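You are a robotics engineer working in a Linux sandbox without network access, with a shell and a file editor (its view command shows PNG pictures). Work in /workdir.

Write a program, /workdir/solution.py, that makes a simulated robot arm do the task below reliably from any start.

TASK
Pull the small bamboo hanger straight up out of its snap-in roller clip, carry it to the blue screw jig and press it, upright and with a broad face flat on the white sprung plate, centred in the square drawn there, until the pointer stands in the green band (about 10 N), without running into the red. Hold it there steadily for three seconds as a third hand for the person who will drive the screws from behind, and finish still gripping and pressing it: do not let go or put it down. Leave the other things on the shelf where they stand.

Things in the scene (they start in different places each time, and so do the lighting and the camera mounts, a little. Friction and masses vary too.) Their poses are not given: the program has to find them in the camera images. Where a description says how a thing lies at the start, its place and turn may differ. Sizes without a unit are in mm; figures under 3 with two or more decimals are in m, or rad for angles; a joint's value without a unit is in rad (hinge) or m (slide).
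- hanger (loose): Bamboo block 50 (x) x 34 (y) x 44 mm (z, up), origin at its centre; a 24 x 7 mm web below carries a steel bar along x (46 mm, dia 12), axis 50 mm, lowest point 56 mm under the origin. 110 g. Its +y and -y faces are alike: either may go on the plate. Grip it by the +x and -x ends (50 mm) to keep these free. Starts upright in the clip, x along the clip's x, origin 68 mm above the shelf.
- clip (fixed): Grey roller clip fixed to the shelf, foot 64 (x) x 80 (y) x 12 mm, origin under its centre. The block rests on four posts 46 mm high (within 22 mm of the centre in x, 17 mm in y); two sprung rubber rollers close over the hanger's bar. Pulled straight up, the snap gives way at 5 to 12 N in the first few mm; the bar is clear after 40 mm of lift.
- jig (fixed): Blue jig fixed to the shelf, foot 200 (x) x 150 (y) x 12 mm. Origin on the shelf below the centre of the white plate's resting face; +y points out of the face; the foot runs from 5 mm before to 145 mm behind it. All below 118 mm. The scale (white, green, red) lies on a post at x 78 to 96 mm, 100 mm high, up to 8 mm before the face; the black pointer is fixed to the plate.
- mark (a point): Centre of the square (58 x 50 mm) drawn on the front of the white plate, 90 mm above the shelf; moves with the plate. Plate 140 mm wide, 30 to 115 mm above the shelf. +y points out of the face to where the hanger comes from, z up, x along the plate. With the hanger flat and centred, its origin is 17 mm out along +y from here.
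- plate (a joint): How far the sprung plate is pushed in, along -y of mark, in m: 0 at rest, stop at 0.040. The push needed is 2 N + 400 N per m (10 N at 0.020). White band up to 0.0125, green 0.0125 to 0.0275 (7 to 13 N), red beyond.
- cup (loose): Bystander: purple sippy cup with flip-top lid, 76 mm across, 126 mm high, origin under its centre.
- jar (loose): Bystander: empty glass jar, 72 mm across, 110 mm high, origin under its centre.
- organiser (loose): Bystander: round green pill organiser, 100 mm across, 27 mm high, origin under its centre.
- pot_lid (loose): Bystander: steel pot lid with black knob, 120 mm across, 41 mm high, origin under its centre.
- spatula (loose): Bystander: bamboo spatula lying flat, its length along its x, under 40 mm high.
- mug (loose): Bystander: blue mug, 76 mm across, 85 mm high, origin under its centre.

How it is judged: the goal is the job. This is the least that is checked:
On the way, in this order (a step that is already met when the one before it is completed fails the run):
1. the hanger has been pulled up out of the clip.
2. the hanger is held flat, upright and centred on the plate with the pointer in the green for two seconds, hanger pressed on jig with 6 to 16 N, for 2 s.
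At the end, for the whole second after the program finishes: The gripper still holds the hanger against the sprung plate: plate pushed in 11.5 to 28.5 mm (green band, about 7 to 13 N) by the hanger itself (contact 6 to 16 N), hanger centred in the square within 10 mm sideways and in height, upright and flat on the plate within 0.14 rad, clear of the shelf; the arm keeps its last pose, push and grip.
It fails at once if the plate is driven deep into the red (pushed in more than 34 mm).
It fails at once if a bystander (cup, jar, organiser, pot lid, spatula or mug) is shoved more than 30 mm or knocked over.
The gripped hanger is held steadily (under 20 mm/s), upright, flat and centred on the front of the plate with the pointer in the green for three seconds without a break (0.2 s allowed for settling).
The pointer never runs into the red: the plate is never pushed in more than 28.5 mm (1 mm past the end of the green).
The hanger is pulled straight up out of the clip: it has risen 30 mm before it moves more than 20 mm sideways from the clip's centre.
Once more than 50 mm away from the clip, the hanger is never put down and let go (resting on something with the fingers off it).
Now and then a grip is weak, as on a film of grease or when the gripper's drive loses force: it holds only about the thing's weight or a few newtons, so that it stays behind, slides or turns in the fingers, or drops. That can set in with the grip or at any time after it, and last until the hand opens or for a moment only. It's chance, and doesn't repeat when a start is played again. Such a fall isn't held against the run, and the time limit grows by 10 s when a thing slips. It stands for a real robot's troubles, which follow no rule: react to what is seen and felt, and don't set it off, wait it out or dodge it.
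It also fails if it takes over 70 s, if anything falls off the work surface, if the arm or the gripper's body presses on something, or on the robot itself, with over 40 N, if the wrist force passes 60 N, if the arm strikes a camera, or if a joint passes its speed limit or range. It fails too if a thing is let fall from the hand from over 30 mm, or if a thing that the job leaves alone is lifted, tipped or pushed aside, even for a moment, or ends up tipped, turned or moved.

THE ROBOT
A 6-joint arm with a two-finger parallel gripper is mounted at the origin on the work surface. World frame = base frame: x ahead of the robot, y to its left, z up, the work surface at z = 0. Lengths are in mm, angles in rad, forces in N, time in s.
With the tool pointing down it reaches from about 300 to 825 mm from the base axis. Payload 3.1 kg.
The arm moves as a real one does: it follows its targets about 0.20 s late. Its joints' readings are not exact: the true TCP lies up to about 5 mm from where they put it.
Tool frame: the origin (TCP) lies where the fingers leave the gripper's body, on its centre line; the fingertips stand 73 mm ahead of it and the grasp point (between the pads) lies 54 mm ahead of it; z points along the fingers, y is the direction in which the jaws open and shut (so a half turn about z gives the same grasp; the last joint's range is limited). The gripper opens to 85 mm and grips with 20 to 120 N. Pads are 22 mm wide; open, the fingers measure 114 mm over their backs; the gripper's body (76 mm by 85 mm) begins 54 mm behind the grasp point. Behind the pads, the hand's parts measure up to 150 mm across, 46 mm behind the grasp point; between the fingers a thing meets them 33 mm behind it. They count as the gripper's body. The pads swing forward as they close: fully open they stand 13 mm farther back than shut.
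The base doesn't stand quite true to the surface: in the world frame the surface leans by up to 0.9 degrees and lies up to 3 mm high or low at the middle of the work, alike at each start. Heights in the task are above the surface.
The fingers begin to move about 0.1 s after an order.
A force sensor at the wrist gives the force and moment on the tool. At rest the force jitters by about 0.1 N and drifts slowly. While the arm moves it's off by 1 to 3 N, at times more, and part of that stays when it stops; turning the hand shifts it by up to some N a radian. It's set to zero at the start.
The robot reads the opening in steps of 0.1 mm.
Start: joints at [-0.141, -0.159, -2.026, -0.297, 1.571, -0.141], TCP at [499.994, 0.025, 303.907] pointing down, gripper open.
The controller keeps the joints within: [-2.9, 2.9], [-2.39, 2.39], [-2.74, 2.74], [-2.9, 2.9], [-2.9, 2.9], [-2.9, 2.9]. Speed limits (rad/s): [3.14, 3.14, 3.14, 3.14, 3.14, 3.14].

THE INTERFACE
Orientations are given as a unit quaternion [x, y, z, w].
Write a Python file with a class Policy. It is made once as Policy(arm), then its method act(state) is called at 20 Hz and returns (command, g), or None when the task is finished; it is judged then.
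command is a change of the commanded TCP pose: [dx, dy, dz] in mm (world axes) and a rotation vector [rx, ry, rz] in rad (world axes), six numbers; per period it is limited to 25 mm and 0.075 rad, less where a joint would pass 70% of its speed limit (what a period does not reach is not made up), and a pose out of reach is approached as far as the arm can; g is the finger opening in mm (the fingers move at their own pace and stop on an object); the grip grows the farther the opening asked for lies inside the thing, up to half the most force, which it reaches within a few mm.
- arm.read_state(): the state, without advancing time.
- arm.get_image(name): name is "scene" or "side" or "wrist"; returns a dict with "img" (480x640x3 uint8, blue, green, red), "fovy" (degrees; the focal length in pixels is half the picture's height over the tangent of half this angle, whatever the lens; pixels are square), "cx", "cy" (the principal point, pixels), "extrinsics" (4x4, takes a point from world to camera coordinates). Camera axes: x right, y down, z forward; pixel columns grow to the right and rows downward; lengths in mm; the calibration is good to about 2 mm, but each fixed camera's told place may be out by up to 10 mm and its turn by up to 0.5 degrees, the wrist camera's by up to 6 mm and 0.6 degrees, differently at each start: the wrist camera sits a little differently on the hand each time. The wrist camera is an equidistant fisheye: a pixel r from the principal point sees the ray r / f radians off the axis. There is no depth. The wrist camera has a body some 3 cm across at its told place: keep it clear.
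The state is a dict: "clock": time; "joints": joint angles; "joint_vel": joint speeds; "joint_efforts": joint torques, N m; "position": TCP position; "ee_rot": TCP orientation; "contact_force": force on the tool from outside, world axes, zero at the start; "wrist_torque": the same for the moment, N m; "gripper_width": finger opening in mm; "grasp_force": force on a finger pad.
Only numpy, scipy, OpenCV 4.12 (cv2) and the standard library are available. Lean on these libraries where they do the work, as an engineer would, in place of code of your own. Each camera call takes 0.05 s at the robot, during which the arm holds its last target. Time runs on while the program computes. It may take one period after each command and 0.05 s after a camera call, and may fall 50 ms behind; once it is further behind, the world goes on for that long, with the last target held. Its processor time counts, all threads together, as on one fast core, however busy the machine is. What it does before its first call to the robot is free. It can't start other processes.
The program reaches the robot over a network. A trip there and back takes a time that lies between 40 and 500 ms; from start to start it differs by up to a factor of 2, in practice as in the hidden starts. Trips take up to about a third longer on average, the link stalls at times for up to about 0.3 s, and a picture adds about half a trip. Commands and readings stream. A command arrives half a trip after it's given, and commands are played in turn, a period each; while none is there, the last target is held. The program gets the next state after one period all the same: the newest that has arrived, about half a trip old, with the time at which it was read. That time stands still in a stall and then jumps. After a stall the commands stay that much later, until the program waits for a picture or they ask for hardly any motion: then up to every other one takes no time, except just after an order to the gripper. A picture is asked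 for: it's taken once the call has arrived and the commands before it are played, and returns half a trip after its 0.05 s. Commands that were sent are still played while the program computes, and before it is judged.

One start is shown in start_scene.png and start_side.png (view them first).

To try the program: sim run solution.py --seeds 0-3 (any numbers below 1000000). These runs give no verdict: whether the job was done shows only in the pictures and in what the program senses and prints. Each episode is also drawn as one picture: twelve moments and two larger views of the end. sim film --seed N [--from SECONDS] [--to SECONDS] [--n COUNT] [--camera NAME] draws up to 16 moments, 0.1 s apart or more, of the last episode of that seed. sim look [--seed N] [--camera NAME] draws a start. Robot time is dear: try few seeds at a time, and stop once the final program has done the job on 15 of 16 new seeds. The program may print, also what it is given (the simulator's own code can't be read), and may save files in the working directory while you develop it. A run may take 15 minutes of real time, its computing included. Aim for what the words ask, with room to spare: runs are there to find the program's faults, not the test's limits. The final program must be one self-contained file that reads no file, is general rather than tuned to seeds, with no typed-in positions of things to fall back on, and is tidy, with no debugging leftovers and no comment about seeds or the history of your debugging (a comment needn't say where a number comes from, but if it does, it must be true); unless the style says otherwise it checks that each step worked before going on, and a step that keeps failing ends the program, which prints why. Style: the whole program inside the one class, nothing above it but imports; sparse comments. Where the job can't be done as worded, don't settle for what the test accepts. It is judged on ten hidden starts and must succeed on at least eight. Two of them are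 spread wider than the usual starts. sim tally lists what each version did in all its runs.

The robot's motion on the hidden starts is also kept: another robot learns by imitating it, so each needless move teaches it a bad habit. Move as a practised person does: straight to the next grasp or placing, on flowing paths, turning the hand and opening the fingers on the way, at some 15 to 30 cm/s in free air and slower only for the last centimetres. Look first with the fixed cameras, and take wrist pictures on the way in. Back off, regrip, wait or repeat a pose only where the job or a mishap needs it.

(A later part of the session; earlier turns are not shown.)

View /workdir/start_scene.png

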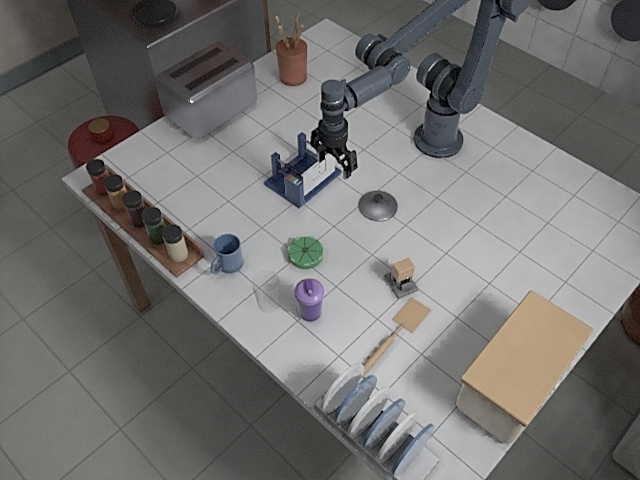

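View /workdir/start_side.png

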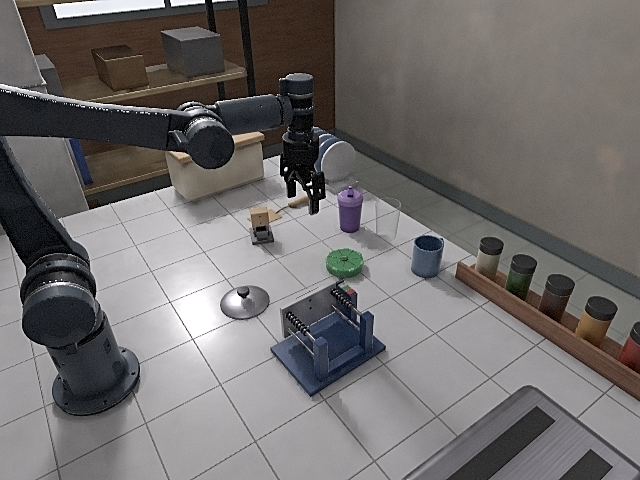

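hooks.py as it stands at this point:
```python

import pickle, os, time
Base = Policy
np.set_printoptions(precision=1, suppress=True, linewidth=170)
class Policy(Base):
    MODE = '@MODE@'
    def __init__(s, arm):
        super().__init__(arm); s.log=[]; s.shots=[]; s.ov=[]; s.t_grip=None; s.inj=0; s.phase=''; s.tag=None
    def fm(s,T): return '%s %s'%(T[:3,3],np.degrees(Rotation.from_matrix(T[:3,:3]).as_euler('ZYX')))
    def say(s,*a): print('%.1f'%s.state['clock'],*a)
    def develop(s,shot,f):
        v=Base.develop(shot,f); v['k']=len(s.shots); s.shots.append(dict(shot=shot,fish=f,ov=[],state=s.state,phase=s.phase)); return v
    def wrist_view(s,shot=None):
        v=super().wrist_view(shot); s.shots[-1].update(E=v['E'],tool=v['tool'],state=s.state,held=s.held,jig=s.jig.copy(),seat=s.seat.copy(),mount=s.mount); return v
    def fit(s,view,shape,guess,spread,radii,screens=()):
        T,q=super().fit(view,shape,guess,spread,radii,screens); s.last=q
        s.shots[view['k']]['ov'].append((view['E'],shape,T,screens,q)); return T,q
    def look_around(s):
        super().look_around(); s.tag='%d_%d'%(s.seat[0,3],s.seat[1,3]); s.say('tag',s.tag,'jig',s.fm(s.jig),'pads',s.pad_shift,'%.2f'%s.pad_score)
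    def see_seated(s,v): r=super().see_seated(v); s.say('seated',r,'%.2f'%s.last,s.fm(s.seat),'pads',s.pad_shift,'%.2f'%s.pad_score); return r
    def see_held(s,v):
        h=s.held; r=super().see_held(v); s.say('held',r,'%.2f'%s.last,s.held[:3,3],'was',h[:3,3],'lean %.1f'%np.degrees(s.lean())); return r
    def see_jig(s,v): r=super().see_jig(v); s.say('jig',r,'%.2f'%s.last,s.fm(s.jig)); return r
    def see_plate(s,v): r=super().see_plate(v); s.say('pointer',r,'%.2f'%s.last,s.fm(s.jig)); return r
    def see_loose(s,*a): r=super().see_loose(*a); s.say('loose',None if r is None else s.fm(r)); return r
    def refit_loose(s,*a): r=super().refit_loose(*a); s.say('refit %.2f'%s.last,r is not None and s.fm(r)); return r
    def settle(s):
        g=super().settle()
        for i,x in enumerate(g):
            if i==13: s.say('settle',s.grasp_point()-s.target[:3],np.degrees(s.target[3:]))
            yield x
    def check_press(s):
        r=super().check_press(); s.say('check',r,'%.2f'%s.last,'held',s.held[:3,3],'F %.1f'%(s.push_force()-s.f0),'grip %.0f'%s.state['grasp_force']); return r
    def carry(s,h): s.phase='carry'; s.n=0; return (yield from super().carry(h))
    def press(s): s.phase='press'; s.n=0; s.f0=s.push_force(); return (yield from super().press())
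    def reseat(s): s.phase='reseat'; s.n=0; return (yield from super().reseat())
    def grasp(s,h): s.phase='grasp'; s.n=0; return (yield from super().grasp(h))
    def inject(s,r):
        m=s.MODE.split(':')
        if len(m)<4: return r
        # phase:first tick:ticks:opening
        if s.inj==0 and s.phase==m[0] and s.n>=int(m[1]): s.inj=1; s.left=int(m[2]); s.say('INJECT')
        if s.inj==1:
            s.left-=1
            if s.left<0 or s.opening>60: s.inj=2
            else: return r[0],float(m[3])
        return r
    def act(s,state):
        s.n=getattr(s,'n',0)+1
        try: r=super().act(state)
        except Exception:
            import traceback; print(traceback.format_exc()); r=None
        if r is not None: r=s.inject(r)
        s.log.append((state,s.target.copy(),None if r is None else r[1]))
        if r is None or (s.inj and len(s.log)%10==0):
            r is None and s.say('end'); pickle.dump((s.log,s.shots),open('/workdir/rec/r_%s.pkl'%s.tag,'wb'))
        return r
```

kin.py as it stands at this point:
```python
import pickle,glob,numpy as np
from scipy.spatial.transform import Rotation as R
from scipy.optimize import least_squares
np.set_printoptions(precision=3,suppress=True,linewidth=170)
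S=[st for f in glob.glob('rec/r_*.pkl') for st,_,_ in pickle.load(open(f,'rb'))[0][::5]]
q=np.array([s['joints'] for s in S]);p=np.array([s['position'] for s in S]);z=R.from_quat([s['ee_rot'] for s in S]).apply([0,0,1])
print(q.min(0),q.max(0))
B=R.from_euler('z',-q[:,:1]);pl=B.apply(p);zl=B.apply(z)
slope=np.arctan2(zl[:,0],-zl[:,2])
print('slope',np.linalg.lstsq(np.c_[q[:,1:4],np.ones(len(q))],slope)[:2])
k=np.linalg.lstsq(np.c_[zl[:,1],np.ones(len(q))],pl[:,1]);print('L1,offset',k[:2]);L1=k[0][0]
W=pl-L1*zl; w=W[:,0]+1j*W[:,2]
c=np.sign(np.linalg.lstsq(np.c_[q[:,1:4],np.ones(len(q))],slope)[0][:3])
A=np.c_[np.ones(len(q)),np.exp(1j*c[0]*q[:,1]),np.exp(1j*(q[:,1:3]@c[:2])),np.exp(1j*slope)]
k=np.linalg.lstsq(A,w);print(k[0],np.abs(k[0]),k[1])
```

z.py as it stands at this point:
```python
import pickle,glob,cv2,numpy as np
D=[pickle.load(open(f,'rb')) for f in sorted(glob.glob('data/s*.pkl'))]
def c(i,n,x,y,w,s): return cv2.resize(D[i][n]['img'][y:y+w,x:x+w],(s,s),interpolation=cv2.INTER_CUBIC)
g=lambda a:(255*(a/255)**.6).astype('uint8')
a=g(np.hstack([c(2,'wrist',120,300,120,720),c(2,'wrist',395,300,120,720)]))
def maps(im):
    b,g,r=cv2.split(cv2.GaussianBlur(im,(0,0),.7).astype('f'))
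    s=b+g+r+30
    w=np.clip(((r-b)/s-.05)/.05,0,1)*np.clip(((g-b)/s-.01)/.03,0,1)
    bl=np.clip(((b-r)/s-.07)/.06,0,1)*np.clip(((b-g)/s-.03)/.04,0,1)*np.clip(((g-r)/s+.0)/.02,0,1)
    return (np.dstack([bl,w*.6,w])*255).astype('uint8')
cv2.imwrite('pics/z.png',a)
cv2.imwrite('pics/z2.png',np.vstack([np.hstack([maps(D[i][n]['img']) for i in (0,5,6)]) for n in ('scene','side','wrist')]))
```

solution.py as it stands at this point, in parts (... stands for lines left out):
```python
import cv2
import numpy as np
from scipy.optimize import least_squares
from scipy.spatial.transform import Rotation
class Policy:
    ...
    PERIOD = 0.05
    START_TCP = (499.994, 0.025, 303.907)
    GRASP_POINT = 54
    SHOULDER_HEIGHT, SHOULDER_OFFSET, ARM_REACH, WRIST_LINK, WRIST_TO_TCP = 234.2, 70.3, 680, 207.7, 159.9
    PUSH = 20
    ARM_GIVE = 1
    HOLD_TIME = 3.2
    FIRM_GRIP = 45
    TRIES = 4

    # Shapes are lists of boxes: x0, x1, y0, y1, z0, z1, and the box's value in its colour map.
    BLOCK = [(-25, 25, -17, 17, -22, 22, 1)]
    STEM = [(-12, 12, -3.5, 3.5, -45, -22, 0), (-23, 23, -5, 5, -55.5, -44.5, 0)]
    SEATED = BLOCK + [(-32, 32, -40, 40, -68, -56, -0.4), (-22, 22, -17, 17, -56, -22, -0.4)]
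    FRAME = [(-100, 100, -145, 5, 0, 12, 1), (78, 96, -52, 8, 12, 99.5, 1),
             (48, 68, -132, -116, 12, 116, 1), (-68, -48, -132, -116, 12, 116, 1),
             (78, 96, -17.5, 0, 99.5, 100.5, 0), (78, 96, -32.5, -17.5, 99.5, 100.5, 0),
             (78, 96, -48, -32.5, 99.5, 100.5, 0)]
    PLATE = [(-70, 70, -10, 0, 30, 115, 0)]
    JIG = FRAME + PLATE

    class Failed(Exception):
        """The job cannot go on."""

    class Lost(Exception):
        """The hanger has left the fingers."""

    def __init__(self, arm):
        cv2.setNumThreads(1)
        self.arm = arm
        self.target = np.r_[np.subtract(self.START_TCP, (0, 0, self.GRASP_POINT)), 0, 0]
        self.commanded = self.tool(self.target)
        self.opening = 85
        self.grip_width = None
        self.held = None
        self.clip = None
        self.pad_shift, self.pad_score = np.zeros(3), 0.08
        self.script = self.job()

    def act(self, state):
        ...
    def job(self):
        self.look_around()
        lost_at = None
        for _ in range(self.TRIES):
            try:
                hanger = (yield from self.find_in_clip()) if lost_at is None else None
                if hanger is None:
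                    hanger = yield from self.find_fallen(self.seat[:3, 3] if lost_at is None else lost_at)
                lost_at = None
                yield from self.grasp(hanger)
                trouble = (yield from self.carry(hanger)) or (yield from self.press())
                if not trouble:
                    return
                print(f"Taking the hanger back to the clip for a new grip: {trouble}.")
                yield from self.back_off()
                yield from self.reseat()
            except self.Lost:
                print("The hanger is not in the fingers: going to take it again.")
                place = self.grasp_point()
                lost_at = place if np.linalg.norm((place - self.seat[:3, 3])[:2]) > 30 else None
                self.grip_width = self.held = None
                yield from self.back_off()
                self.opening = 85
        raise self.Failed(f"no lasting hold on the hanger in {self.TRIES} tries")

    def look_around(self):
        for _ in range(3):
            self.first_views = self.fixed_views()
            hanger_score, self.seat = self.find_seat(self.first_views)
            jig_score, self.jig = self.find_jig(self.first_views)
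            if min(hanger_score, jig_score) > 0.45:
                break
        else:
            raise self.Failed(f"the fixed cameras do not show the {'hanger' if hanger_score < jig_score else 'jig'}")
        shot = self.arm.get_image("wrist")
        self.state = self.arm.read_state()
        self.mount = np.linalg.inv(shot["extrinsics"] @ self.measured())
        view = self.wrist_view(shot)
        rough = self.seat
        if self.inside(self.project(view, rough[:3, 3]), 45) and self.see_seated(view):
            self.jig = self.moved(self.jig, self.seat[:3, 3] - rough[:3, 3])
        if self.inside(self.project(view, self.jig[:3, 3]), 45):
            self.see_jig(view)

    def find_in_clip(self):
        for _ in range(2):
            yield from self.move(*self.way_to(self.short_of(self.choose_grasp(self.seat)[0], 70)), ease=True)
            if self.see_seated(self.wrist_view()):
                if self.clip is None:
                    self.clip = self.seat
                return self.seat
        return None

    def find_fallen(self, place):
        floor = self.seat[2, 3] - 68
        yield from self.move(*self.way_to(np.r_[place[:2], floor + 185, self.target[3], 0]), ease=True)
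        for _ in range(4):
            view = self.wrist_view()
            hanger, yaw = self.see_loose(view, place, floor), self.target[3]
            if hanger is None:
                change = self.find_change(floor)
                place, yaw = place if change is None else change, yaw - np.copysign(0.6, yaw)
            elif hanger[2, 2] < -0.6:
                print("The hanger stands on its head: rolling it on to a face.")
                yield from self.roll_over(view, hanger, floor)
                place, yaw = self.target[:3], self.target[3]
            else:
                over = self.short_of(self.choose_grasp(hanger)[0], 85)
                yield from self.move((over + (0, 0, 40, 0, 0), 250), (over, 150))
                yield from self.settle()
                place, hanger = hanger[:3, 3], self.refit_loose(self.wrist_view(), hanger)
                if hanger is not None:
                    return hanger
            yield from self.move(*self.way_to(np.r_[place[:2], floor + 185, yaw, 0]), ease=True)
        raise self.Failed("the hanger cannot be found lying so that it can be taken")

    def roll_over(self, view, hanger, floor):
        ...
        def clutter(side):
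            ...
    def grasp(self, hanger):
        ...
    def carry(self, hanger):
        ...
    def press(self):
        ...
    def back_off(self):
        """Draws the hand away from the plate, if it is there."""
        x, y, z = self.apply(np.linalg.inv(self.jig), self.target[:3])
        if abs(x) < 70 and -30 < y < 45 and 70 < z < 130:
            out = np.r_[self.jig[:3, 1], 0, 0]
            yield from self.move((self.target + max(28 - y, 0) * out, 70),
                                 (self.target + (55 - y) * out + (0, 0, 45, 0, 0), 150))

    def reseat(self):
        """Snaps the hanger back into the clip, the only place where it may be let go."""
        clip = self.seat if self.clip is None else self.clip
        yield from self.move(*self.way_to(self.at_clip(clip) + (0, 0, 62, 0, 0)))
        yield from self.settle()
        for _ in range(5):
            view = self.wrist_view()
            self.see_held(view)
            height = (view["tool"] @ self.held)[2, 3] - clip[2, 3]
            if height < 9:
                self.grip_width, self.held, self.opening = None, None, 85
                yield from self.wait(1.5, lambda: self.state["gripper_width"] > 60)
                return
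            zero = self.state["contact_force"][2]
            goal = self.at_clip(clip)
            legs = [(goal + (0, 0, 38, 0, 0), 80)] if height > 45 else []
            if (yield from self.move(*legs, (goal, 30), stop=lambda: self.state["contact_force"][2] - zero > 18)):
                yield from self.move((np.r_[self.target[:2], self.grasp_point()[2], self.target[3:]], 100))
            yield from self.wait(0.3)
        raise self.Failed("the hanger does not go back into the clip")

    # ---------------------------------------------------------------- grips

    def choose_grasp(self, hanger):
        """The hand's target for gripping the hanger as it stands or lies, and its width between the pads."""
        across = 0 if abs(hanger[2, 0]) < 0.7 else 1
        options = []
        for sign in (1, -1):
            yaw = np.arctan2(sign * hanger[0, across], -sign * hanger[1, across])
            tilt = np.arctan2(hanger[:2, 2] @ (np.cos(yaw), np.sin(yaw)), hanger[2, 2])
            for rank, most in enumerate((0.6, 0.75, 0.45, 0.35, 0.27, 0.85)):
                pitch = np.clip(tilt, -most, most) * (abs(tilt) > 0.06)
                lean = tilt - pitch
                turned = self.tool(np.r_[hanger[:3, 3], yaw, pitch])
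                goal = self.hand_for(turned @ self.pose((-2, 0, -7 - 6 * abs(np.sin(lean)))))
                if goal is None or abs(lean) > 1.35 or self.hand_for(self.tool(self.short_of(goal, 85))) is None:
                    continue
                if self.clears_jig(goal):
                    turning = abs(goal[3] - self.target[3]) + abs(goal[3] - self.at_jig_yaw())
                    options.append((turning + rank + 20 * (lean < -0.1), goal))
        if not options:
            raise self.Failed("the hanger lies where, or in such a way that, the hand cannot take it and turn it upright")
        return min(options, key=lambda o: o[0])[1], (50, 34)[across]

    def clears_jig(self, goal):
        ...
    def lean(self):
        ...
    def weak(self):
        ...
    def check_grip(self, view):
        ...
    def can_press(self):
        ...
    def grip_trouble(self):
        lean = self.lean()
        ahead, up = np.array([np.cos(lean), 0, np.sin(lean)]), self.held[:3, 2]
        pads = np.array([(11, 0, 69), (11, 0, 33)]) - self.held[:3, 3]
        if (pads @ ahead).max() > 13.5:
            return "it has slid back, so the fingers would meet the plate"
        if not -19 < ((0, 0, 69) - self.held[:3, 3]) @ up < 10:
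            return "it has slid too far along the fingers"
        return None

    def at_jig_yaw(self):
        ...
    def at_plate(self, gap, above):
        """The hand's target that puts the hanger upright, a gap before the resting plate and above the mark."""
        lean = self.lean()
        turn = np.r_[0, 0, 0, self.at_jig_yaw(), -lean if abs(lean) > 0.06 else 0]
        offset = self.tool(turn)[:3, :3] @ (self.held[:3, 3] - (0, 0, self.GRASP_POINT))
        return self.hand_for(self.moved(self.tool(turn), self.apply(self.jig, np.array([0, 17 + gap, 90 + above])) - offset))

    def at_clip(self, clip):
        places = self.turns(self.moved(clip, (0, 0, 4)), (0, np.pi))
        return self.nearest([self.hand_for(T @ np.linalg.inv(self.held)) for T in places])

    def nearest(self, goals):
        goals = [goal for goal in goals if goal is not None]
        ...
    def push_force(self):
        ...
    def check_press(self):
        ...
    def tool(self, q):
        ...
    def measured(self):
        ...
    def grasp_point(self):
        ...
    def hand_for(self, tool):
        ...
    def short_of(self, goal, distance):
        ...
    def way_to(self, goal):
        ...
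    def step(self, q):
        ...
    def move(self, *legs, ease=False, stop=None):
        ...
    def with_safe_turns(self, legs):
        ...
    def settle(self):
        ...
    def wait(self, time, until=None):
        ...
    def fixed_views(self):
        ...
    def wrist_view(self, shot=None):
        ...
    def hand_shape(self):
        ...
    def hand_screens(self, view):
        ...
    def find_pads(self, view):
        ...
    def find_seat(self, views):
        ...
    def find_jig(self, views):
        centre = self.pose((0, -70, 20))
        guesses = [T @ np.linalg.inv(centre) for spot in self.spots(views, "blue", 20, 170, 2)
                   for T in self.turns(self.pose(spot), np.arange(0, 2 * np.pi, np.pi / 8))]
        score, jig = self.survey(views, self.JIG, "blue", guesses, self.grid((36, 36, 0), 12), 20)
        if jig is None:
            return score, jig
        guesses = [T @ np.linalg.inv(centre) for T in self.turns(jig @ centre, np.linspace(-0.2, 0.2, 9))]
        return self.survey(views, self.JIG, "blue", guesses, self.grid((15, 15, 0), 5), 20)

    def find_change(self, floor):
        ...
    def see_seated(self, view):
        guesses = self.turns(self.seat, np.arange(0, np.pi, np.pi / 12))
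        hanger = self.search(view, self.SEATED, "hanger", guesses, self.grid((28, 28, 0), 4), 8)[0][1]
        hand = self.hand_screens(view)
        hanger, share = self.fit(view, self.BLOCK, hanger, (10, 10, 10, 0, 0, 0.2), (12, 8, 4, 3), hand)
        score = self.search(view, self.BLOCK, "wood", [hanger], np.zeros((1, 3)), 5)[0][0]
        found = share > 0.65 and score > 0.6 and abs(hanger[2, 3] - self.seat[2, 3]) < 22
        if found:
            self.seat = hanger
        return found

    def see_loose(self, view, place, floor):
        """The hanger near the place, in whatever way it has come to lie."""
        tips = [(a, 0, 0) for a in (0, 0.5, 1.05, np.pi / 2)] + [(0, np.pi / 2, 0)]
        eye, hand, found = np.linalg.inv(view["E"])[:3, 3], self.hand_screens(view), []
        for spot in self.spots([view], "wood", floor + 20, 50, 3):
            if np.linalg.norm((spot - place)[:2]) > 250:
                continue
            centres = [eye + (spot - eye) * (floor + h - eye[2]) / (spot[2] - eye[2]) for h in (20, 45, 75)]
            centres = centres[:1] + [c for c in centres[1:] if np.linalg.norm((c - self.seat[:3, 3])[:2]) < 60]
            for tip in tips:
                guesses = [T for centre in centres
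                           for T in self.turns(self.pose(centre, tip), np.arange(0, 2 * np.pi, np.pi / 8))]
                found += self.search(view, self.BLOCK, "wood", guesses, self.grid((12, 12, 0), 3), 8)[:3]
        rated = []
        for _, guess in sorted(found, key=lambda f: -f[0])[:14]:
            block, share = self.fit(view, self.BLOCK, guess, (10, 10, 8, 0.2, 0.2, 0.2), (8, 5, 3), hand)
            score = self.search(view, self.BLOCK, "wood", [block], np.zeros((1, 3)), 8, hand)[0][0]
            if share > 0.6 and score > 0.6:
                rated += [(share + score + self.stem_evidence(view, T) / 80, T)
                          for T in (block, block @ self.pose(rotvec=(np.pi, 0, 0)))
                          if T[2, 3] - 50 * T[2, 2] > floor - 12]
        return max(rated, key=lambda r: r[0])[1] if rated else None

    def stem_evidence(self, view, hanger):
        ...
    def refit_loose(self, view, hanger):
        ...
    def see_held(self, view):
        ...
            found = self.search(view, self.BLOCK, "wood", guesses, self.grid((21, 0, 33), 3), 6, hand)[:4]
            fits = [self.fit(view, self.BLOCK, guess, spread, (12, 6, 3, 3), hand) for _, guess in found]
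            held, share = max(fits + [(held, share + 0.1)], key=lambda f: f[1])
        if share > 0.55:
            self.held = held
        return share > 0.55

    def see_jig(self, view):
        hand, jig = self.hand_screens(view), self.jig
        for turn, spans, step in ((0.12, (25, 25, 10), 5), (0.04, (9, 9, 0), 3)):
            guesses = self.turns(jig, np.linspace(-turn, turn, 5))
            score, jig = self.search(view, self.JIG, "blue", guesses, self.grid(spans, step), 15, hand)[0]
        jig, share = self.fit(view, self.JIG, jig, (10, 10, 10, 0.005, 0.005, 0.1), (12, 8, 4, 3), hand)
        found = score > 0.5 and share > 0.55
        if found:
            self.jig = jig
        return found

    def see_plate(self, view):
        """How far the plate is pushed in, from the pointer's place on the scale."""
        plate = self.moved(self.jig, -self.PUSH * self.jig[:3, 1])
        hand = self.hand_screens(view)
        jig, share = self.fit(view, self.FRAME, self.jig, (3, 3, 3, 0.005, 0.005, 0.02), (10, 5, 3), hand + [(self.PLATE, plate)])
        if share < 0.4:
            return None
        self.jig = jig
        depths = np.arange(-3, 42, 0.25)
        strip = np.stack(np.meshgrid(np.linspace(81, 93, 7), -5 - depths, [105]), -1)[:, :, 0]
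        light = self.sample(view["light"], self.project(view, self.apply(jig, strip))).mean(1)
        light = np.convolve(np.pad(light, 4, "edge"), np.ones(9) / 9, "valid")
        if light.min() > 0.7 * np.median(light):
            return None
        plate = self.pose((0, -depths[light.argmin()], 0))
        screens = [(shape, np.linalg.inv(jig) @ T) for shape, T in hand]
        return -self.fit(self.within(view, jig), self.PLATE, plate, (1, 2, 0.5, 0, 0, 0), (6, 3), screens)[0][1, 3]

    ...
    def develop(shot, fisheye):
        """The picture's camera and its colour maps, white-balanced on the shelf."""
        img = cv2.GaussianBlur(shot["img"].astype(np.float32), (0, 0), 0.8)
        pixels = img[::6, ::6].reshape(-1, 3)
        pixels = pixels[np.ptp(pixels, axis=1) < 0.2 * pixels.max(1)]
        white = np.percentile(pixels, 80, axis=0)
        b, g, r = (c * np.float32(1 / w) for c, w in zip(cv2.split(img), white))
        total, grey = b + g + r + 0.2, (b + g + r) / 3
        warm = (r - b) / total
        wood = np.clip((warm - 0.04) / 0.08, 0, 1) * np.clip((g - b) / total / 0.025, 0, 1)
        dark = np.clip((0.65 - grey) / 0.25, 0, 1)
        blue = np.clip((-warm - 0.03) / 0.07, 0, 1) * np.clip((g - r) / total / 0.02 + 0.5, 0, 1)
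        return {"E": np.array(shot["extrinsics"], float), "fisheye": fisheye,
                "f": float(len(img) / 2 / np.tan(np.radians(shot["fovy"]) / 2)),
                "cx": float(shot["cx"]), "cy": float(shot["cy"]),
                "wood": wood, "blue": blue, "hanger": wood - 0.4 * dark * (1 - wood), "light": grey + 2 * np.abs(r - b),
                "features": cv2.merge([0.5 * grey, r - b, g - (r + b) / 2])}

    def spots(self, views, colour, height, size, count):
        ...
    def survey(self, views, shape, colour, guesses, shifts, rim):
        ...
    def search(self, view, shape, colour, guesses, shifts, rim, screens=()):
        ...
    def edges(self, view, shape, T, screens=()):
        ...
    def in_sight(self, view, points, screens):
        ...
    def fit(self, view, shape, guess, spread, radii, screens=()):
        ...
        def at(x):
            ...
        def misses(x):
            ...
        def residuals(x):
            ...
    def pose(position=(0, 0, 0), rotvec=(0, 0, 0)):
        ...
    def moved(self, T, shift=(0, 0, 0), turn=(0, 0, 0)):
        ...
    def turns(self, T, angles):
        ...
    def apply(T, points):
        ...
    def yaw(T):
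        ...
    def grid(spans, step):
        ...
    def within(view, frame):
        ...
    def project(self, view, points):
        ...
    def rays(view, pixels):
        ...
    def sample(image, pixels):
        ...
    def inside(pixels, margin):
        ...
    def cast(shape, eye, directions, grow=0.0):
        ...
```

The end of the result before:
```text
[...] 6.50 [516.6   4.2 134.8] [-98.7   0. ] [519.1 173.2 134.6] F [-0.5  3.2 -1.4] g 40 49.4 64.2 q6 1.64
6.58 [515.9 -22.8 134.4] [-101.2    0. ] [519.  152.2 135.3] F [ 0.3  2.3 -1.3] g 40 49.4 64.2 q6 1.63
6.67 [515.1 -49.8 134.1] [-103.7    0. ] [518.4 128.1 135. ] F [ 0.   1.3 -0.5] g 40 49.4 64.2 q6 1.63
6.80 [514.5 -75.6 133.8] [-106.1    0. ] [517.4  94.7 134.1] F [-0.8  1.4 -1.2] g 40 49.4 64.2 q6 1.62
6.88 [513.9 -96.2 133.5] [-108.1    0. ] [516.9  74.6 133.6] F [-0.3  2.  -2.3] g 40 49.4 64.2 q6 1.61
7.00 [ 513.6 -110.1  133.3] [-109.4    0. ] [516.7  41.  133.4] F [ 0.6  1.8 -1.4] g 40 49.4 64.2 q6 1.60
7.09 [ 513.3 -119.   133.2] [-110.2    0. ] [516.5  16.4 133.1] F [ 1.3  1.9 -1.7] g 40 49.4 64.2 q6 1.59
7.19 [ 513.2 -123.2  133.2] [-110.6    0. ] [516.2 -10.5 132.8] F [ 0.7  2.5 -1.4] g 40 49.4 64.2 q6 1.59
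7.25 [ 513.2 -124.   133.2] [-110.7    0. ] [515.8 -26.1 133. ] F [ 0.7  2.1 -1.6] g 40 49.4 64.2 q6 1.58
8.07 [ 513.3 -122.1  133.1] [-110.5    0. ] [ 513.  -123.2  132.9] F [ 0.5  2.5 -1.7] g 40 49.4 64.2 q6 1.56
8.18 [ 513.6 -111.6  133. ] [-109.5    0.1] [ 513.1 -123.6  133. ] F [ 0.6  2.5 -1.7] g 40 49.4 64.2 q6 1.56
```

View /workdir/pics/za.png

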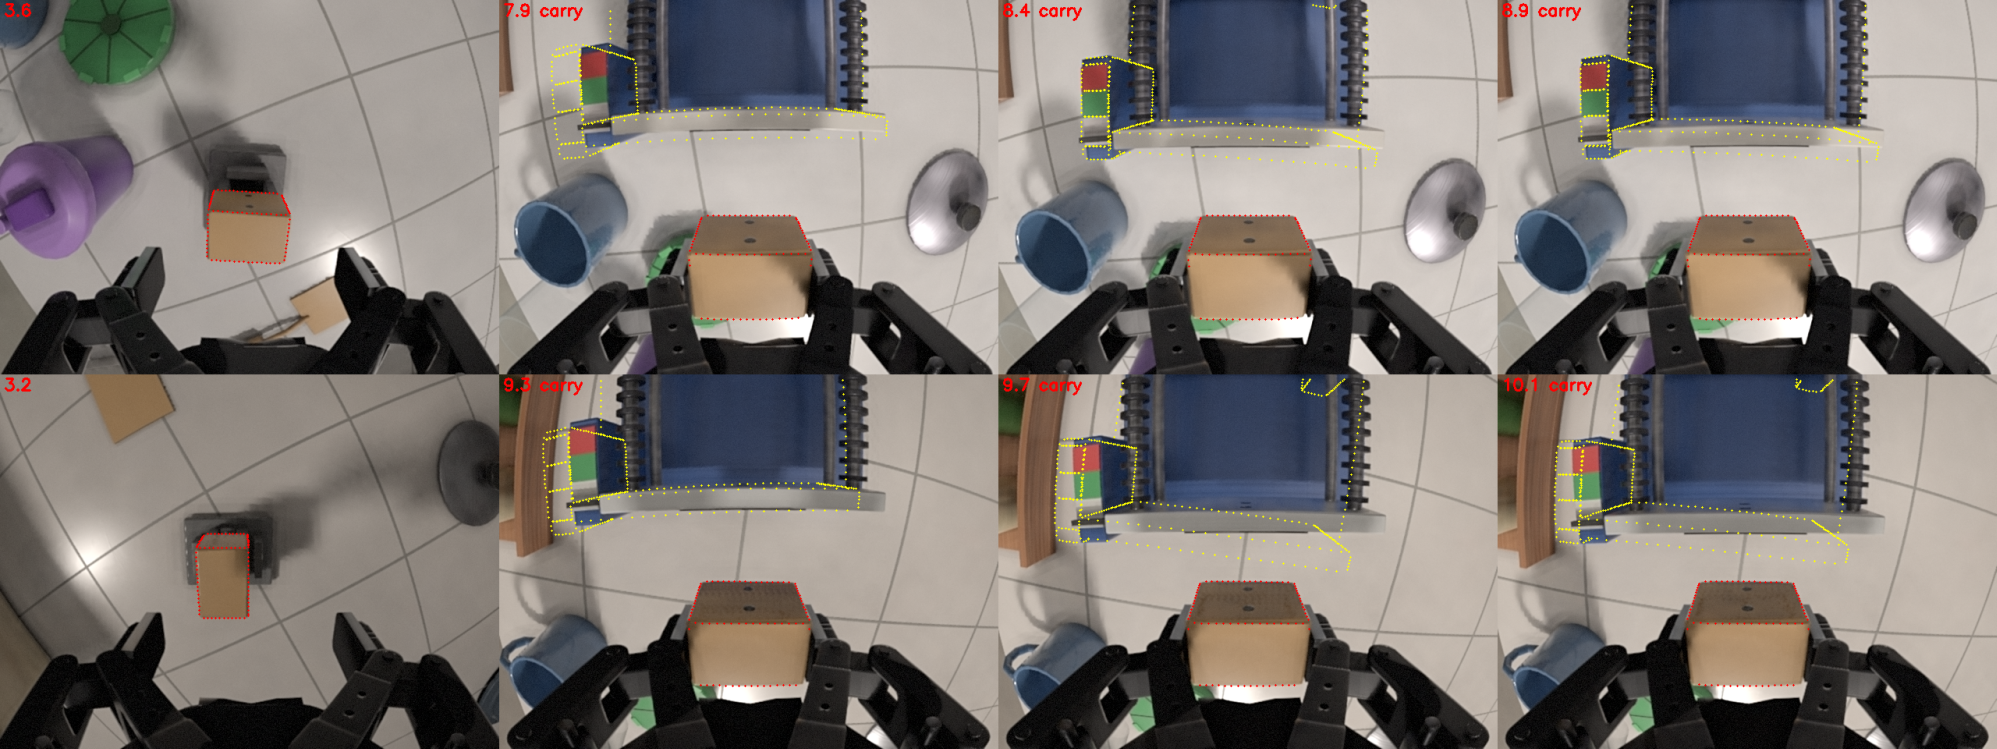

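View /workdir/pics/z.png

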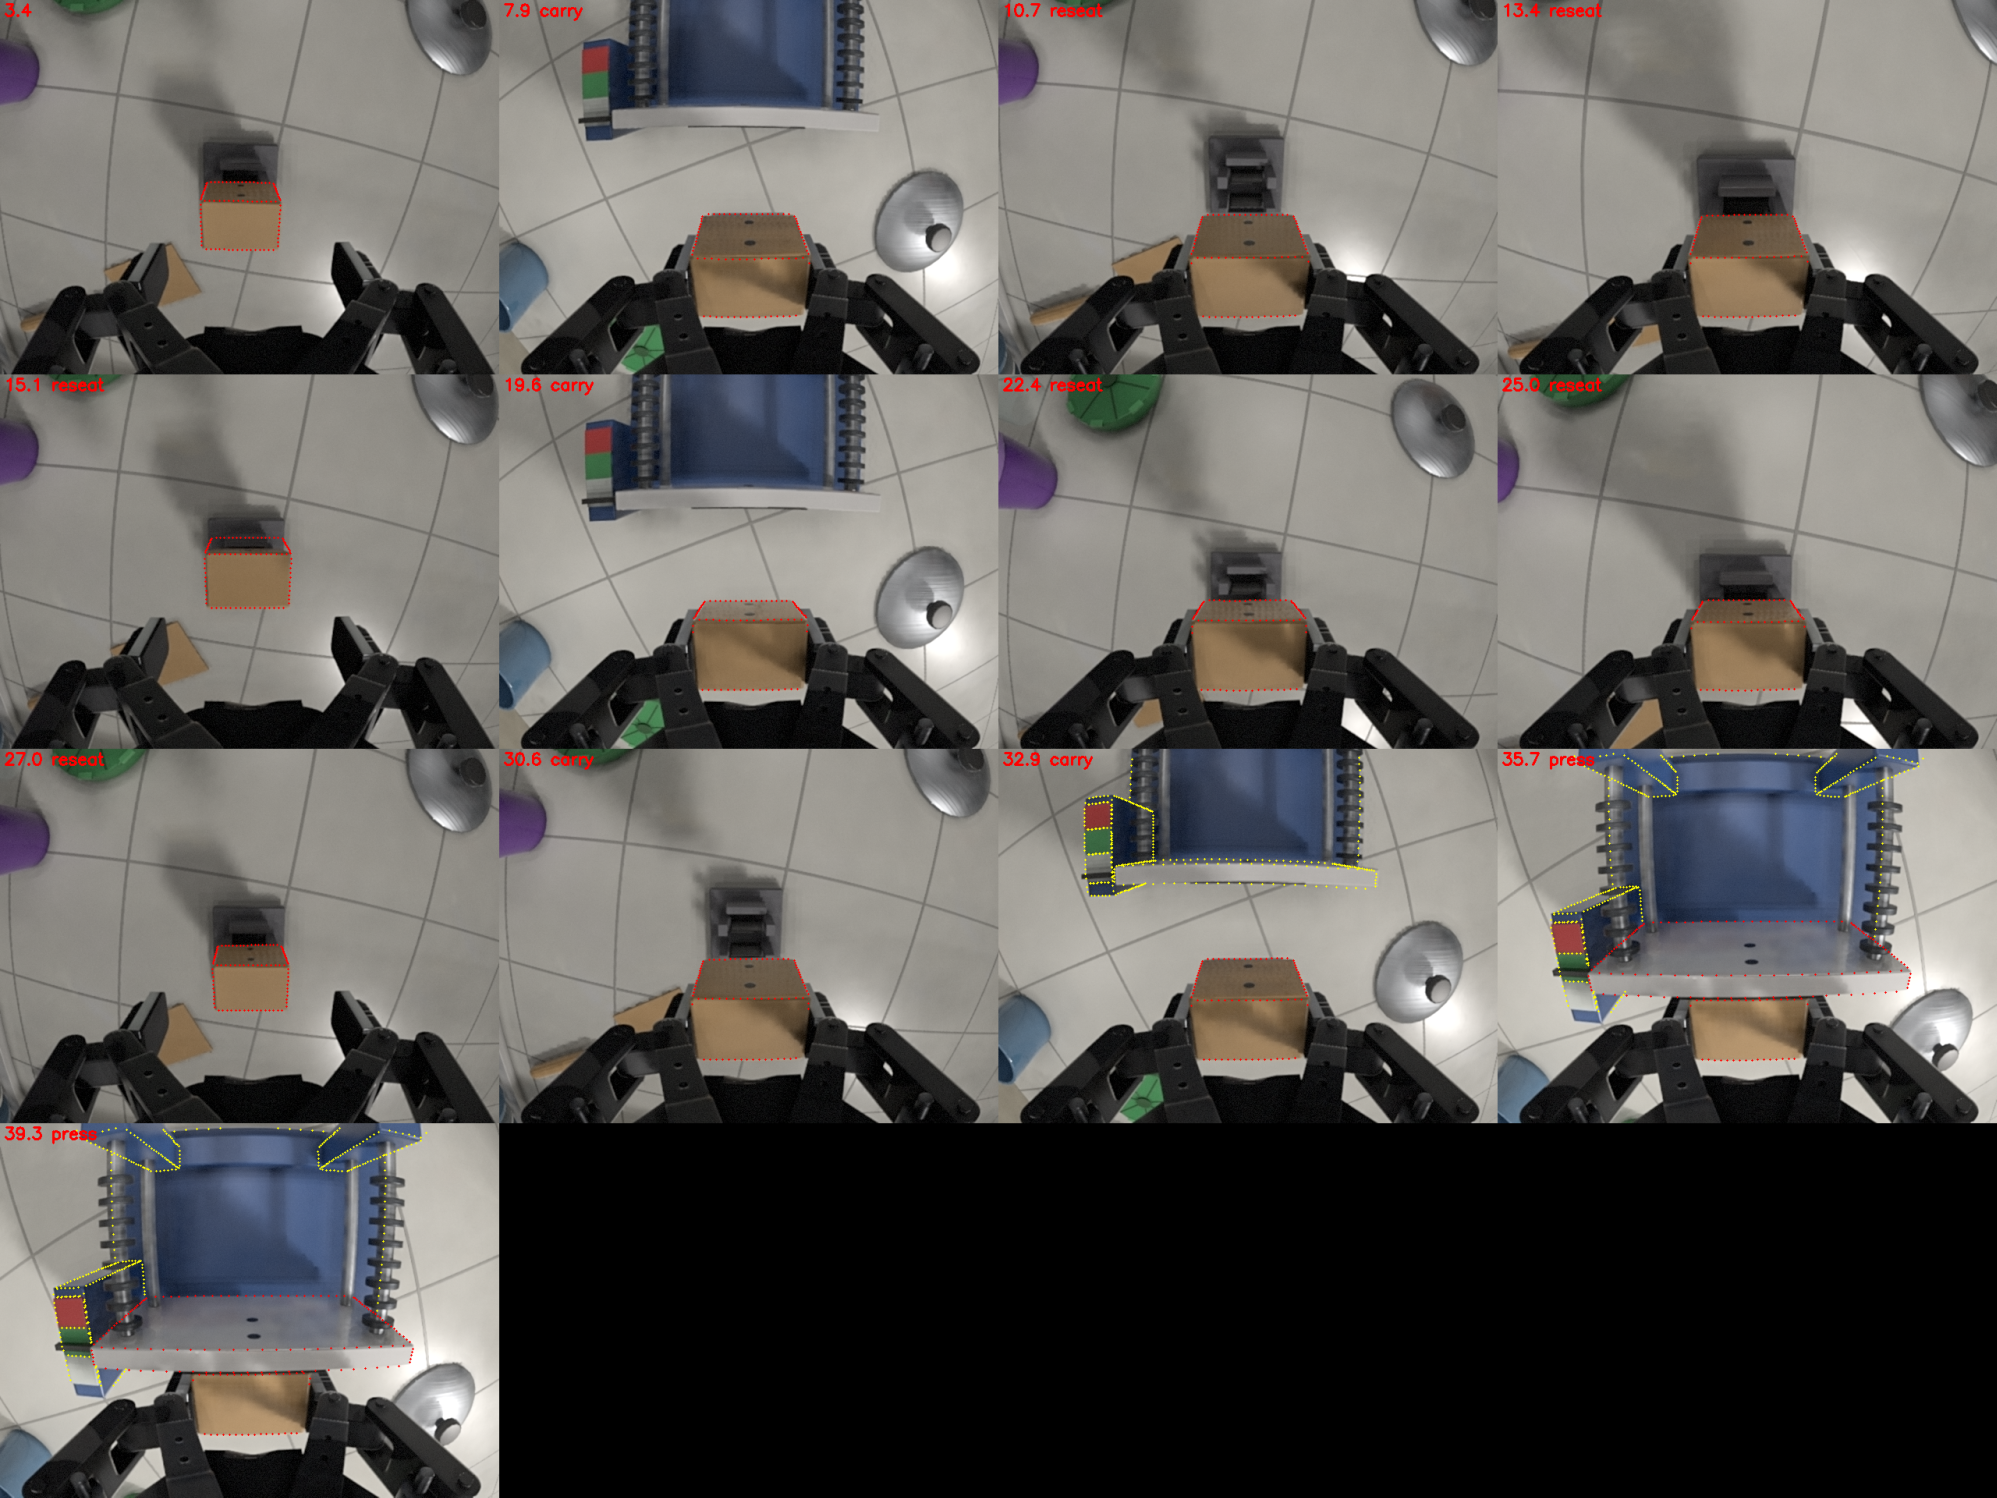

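```bash
cd /workdir; python3 - <<'E'
s=open('solution.py').read()
def rep(a,b,n=1):
    global s
    assert s.count(a)>=1,a
    s=s.replace(a,b)
def between(a,b,new):
    global s
    i=s.index(a);j=s.index(b,i);s=s[:i]+new+s[j:]
rep('''    JIG = FRAME + PLATE
''','''    SPRINGS = [(52, 64, -116, -10, 94, 106, 0), (-64, -52, -116, -10, 94, 106, 0),
               (54, 62, -116, -10, 41, 49, 0), (-62, -54, -116, -10, 41, 49, 0)]
    JIG = FRAME + PLATE
''')
rep('''(78, 96, -32.5, -17.5, 99.5, 100.5, 0),
             (78, 96, -48, -32.5, 99.5, 100.5, 0)]''','''(78, 96, -32.5, -17.5, 99.5, 100.5, -1),
             (78, 96, -48, -32.5, 99.5, 100.5, -1)]''')
rep('''"wood": wood, "blue": blue, "hanger": wood - 0.4 * dark * (1 - wood), "light": grey + 2 * np.abs(r - b),
''','''"wood": wood, "hanger": wood - 0.4 * dark * (1 - wood), "blue": blue, "jig": blue - vivid,
                "light": grey + 2 * np.abs(r - b),
''')
rep('''        return {"E"''','''        vivid = np.clip((np.abs(r - g) / total - 0.1) / 0.05, 0, 1)
        return {"E"''')
rep('self.survey(views, self.JIG, "blue"','self.survey(views, self.JIG, "jig"')
between('    def see_jig','    def see_plate','''    def see_jig(self, view):
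        hand, guesses = self.hand_screens(view), self.turns(self.jig, np.linspace(-0.12, 0.12, 5))
        found = self.search(view, self.JIG + self.SPRINGS, "jig", guesses, self.grid((24, 24, 8), 4), 15, hand)
        best = (0, None)
        for guess in [self.jig] + [T for _, T in found[:3]]:
            jig, share = self.fit(view, self.JIG, guess, (10, 10, 10, 0.005, 0.005, 0.1), (14, 8, 4, 3), hand + [(self.SPRINGS, guess)])
            score = self.search(view, self.JIG + self.SPRINGS, "jig", [jig], np.zeros((1, 3)), 15, hand)[0][0]
            if share > 0.55 and score > 0.55 and share + score > best[0]:
                best = (share + score, jig)
        if best[1] is not None:
            self.jig = best[1]
        return best[1] is not None

''')
rep('hand + [(self.PLATE, plate)])','hand + [(self.PLATE, plate), (self.SPRINGS, self.jig)])')
rep('        self.clip = None\n','')
rep('''        for _ in range(self.TRIES):
            try:
                hanger = (yield from self.find_in_clip()) if''','''        for attempt in range(self.TRIES):
            try:
                hanger = (yield from self.find_in_clip(attempt == 0)) if''')
between('        rough = self.seat\n','        if self.inside(self.project(view, self.jig','''        seat = self.see_seated(view) if self.inside(self.project(view, self.seat[:3, 3]), 45) else None
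        if seat is not None:
            self.seat, self.jig = seat, self.moved(self.jig, seat[:3, 3] - self.seat[:3, 3])
''')
between('    def find_in_clip','    def find_fallen','''    def find_in_clip(self, untouched):
        """Goes above the clip; returns the hanger's pose if it stands properly in it."""
        above = self.short_of(self.choose_grasp(self.seat)[0], 70)
        yield from self.move(*self.way_to(above), ease=True)
        hanger = self.see_seated(self.wrist_view())
        if hanger is None:
            return None
        if untouched:
            self.seat = hanger
        return hanger if np.all(np.abs((np.linalg.inv(self.seat) @ hanger)[:3, 3]) < (15, 5, 8)) else None

''')
between('        found = share > 0.65 and score','    def see_loose','''        return hanger if share > 0.55 and score > 0.7 and abs(hanger[2, 3] - self.seat[2, 3]) < 25 else None

''')
between('    def reseat','    # ---------------------------------------------------------------- grips','''    def reseat(self):
        """Snaps the hanger back into the clip, the only place where it may be let go."""
        def pressing(force):
            return lambda: self.state["contact_force"][2] - zero > force

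        yield from self.move(*self.way_to(self.at_clip() + (0, 0, 60, 0, 0)))
        yield from self.settle()
        self.see_held(self.wrist_view())
        zero = self.state["contact_force"][2]
        for _ in range(4):
            goal = self.at_clip()
            legs = [(goal + (0, 0, 36, 0, 0), 80)] if self.target[2] > goal[2] + 40 else []
            if (yield from self.move(*legs, (goal, 30), stop=pressing(18))):
                yield from self.move((np.r_[self.target[:2], self.grasp_point()[2], self.target[3:]], 100))
            for _ in range(4):
                if (yield from self.wait(0.4, pressing(10))):
                    break
                yield from self.move((self.target - (0, 0, 2, 0, 0), 50))
            view = self.wrist_view()
            if self.see_held(view) and (view["tool"] @ self.held)[2, 3] < self.seat[2, 3] + 7:
                self.grip_width, self.held, self.opening = None, None, 85
                yield from self.wait(1.5, lambda: self.state["gripper_width"] > 60)
                return
        raise self.Failed("the hanger does not go back into the clip")

''')
rep('def at_clip(self, clip):','def at_clip(self):')
rep('self.moved(clip, (0, 0, 4))','self.moved(self.seat, (0, 0, 4))')
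rep('.max() > 13.5:','.max() > 15:')
rep('self.pose((-2, 0, -7','self.pose((-3.5, 0, -7')
open('solution.py','w').write(s)
h=open('hooks.py').read()
h=h.replace("s.say('seated',r,'%.2f'%s.last,s.fm(s.seat)","s.say('seated','%.2f'%s.last,r is not None and s.fm(r)")
open('hooks.py','w').write(h)
E
cat > t5.py <<'E'
import pickle,sys,glob,numpy as np,cv2,time
from solution import *
from multiprocessing import Pool
np.set_printoptions(precision=1,suppress=True,linewidth=170)
def one(f):
    P=Policy(None);rng=np.random.default_rng(0)
    log,shots=pickle.load(open(f,'rb'));out=f
    L=[s for s in shots if s['phase']=='carry' and s.get('held') is not None and np.linalg.norm(s['tool'][:2,3]-s['jig'][:2,3])<150]
    if not L: return out,None
    s=L[0]; v=dict(P.develop(s['shot'],True),E=s['E'],tool=s['tool']);P.state=s['state'];P.held=s['held'];P.jig=s['jig']
    t=time.process_time();ok=P.see_jig(v);J=P.jig;t=time.process_time()-t
    sc=P.search(v,P.JIG+P.SPRINGS,'jig',[J],np.zeros((1,3)),15,P.hand_screens(v))[0][0];sh=P.fit(v,P.JIG,J,(1,1,1,0,0,0),(3,),P.hand_screens(v)+[(P.SPRINGS,J)])[1]
    e=[]
    for k in range(6):
        P.jig=P.moved(J,rng.uniform(-1,1,3)*(20,20,10),(0,0,rng.uniform(-.08,.08)));o=P.see_jig(v);e.append(np.abs(P.jig-J)[:3,3].max() if o else -1)
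    im=s['shot']['img'].copy()
    for u in P.project(v,P.apply(J,P.edges(v,P.JIG+P.SPRINGS,J)[0])): cv2.circle(im,tuple(np.round(u).astype(int)),1,(0,255,255),-1)
    return '%s %s %s sc %.2f sh %.2f %.2fs %s'%(f,ok,J[:3,3]-s['jig'][:3,3],sc,sh,t,np.array(e)),im[:260]
R=Pool(4).map(one,sorted(glob.glob('rec/r_*.pkl')))
for r in R:print(r[0])
ims=[r[1] for r in R if r[1] is not None][-15:]
cv2.imwrite('pics/z.png',np.vstack([np.hstack(ims[i:i+3]) for i in range(0,15,3)]))
E
OMP_NUM_THREADS=1 python3 t5.py
```

View /workdir/pics/z.png

```text
rec/r_378_240.pkl True [4.2 0.3 6.1] sc 0.80 sh 0.77 0.75s [0.6 0.8 0.7 0.4 0.4 0.6]
rec/r_436_298.pkl True [-0.4  9.7  7.7] sc 0.83 sh 0.81 0.76s [0.2 0.3 0.3 0.4 0.3 0.3]
rec/r_438_298.pkl True [ -0.4   0.4 -15.6] sc 0.75 sh 0.80 0.74s [0.3 0.3 0.5 0.3 0.1 0.1]
rec/r_441_281.pkl
rec/r_455_153.pkl True [-0.1 -2.5  6.9] sc 0.81 sh 0.79 0.64s [0.1 0.1 0.1 0.1 0.1 0.1]
rec/r_464_207.pkl True [-1.9 -3.6 -2. ] sc 0.85 sh 0.76 0.68s [0.3 0.2 0.2 0.6 0.2 0.2]
rec/r_466_106.pkl True [1.3 0.2 4. ] sc 0.86 sh 0.88 0.80s [1.  0.4 0.3 0.2 0.3 0.1]
rec/r_481_246.pkl True [-5.9  0.3  3.2] sc 0.90 sh 0.89 0.71s [0.1 0.1 0.1 0.1 0.1 0.1]
rec/r_486_264.pkl True [ 0.2 -0.6  0.2] sc 0.85 sh 0.92 0.74s [0.4 0.4 0.4 0.3 0.5 0.4]
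rec/r_487_213.pkl True [-1.2  0.5 -1.1] sc 0.84 sh 0.90 0.75s [0.3 0.3 0.1 0.3 0.4 0.4]
rec/r_498_344.pkl True [ 0.2 -0.6  3.3] sc 0.85 sh 0.80 0.71s [0.3 0.3 0.3 0.2 0.3 0.3]
rec/r_505_135.pkl True [-10.2 -18.4   0.8] sc 0.89 sh 0.87 0.81s [0. 0. 0. 0. 0. 0.]
rec/r_522_364.pkl
rec/r_523_215.pkl True [-0.2  1.8 -0.2] sc 0.79 sh 0.81 0.78s [0.4 0.7 0.4 0.7 0.4 0.4]
rec/r_530_174.pkl True [10.5  5.   0.3] sc 0.83 sh 0.92 0.72s [0.1 0.1 0.1 0.1 0.1 0.1]
rec/r_534_103.pkl True [ 1.3 -0.2 -0.2] sc 0.89 sh 0.86 0.77s [0.3 0.3 0.3 0.2 0.3 0.4]
rec/r_585_179.pkl True [0.4 1.8 0.1] sc 0.79 sh 0.92 0.76s [0.1 0.1 0.1 0.2 0.1 0.1]
rec/r_590_264.pkl True [ 2.1  2.  -0.3] sc 0.88 sh 0.87 0.74s [0.4 0.2 0.6 0.3 0.3 0.7]
rec/r_602_71.pkl True [-1.2  0.1 -2.4] sc 0.78 sh 0.87 0.79s [0.3 0.4 0.3 0.2 0.2 0.3]
rec/r_626_214.pkl True [ 0.1  1.9 -1.1] sc 0.84 sh 0.88 0.85s [0.6 0.3 0.1 0.2 0.2 0.2]
```

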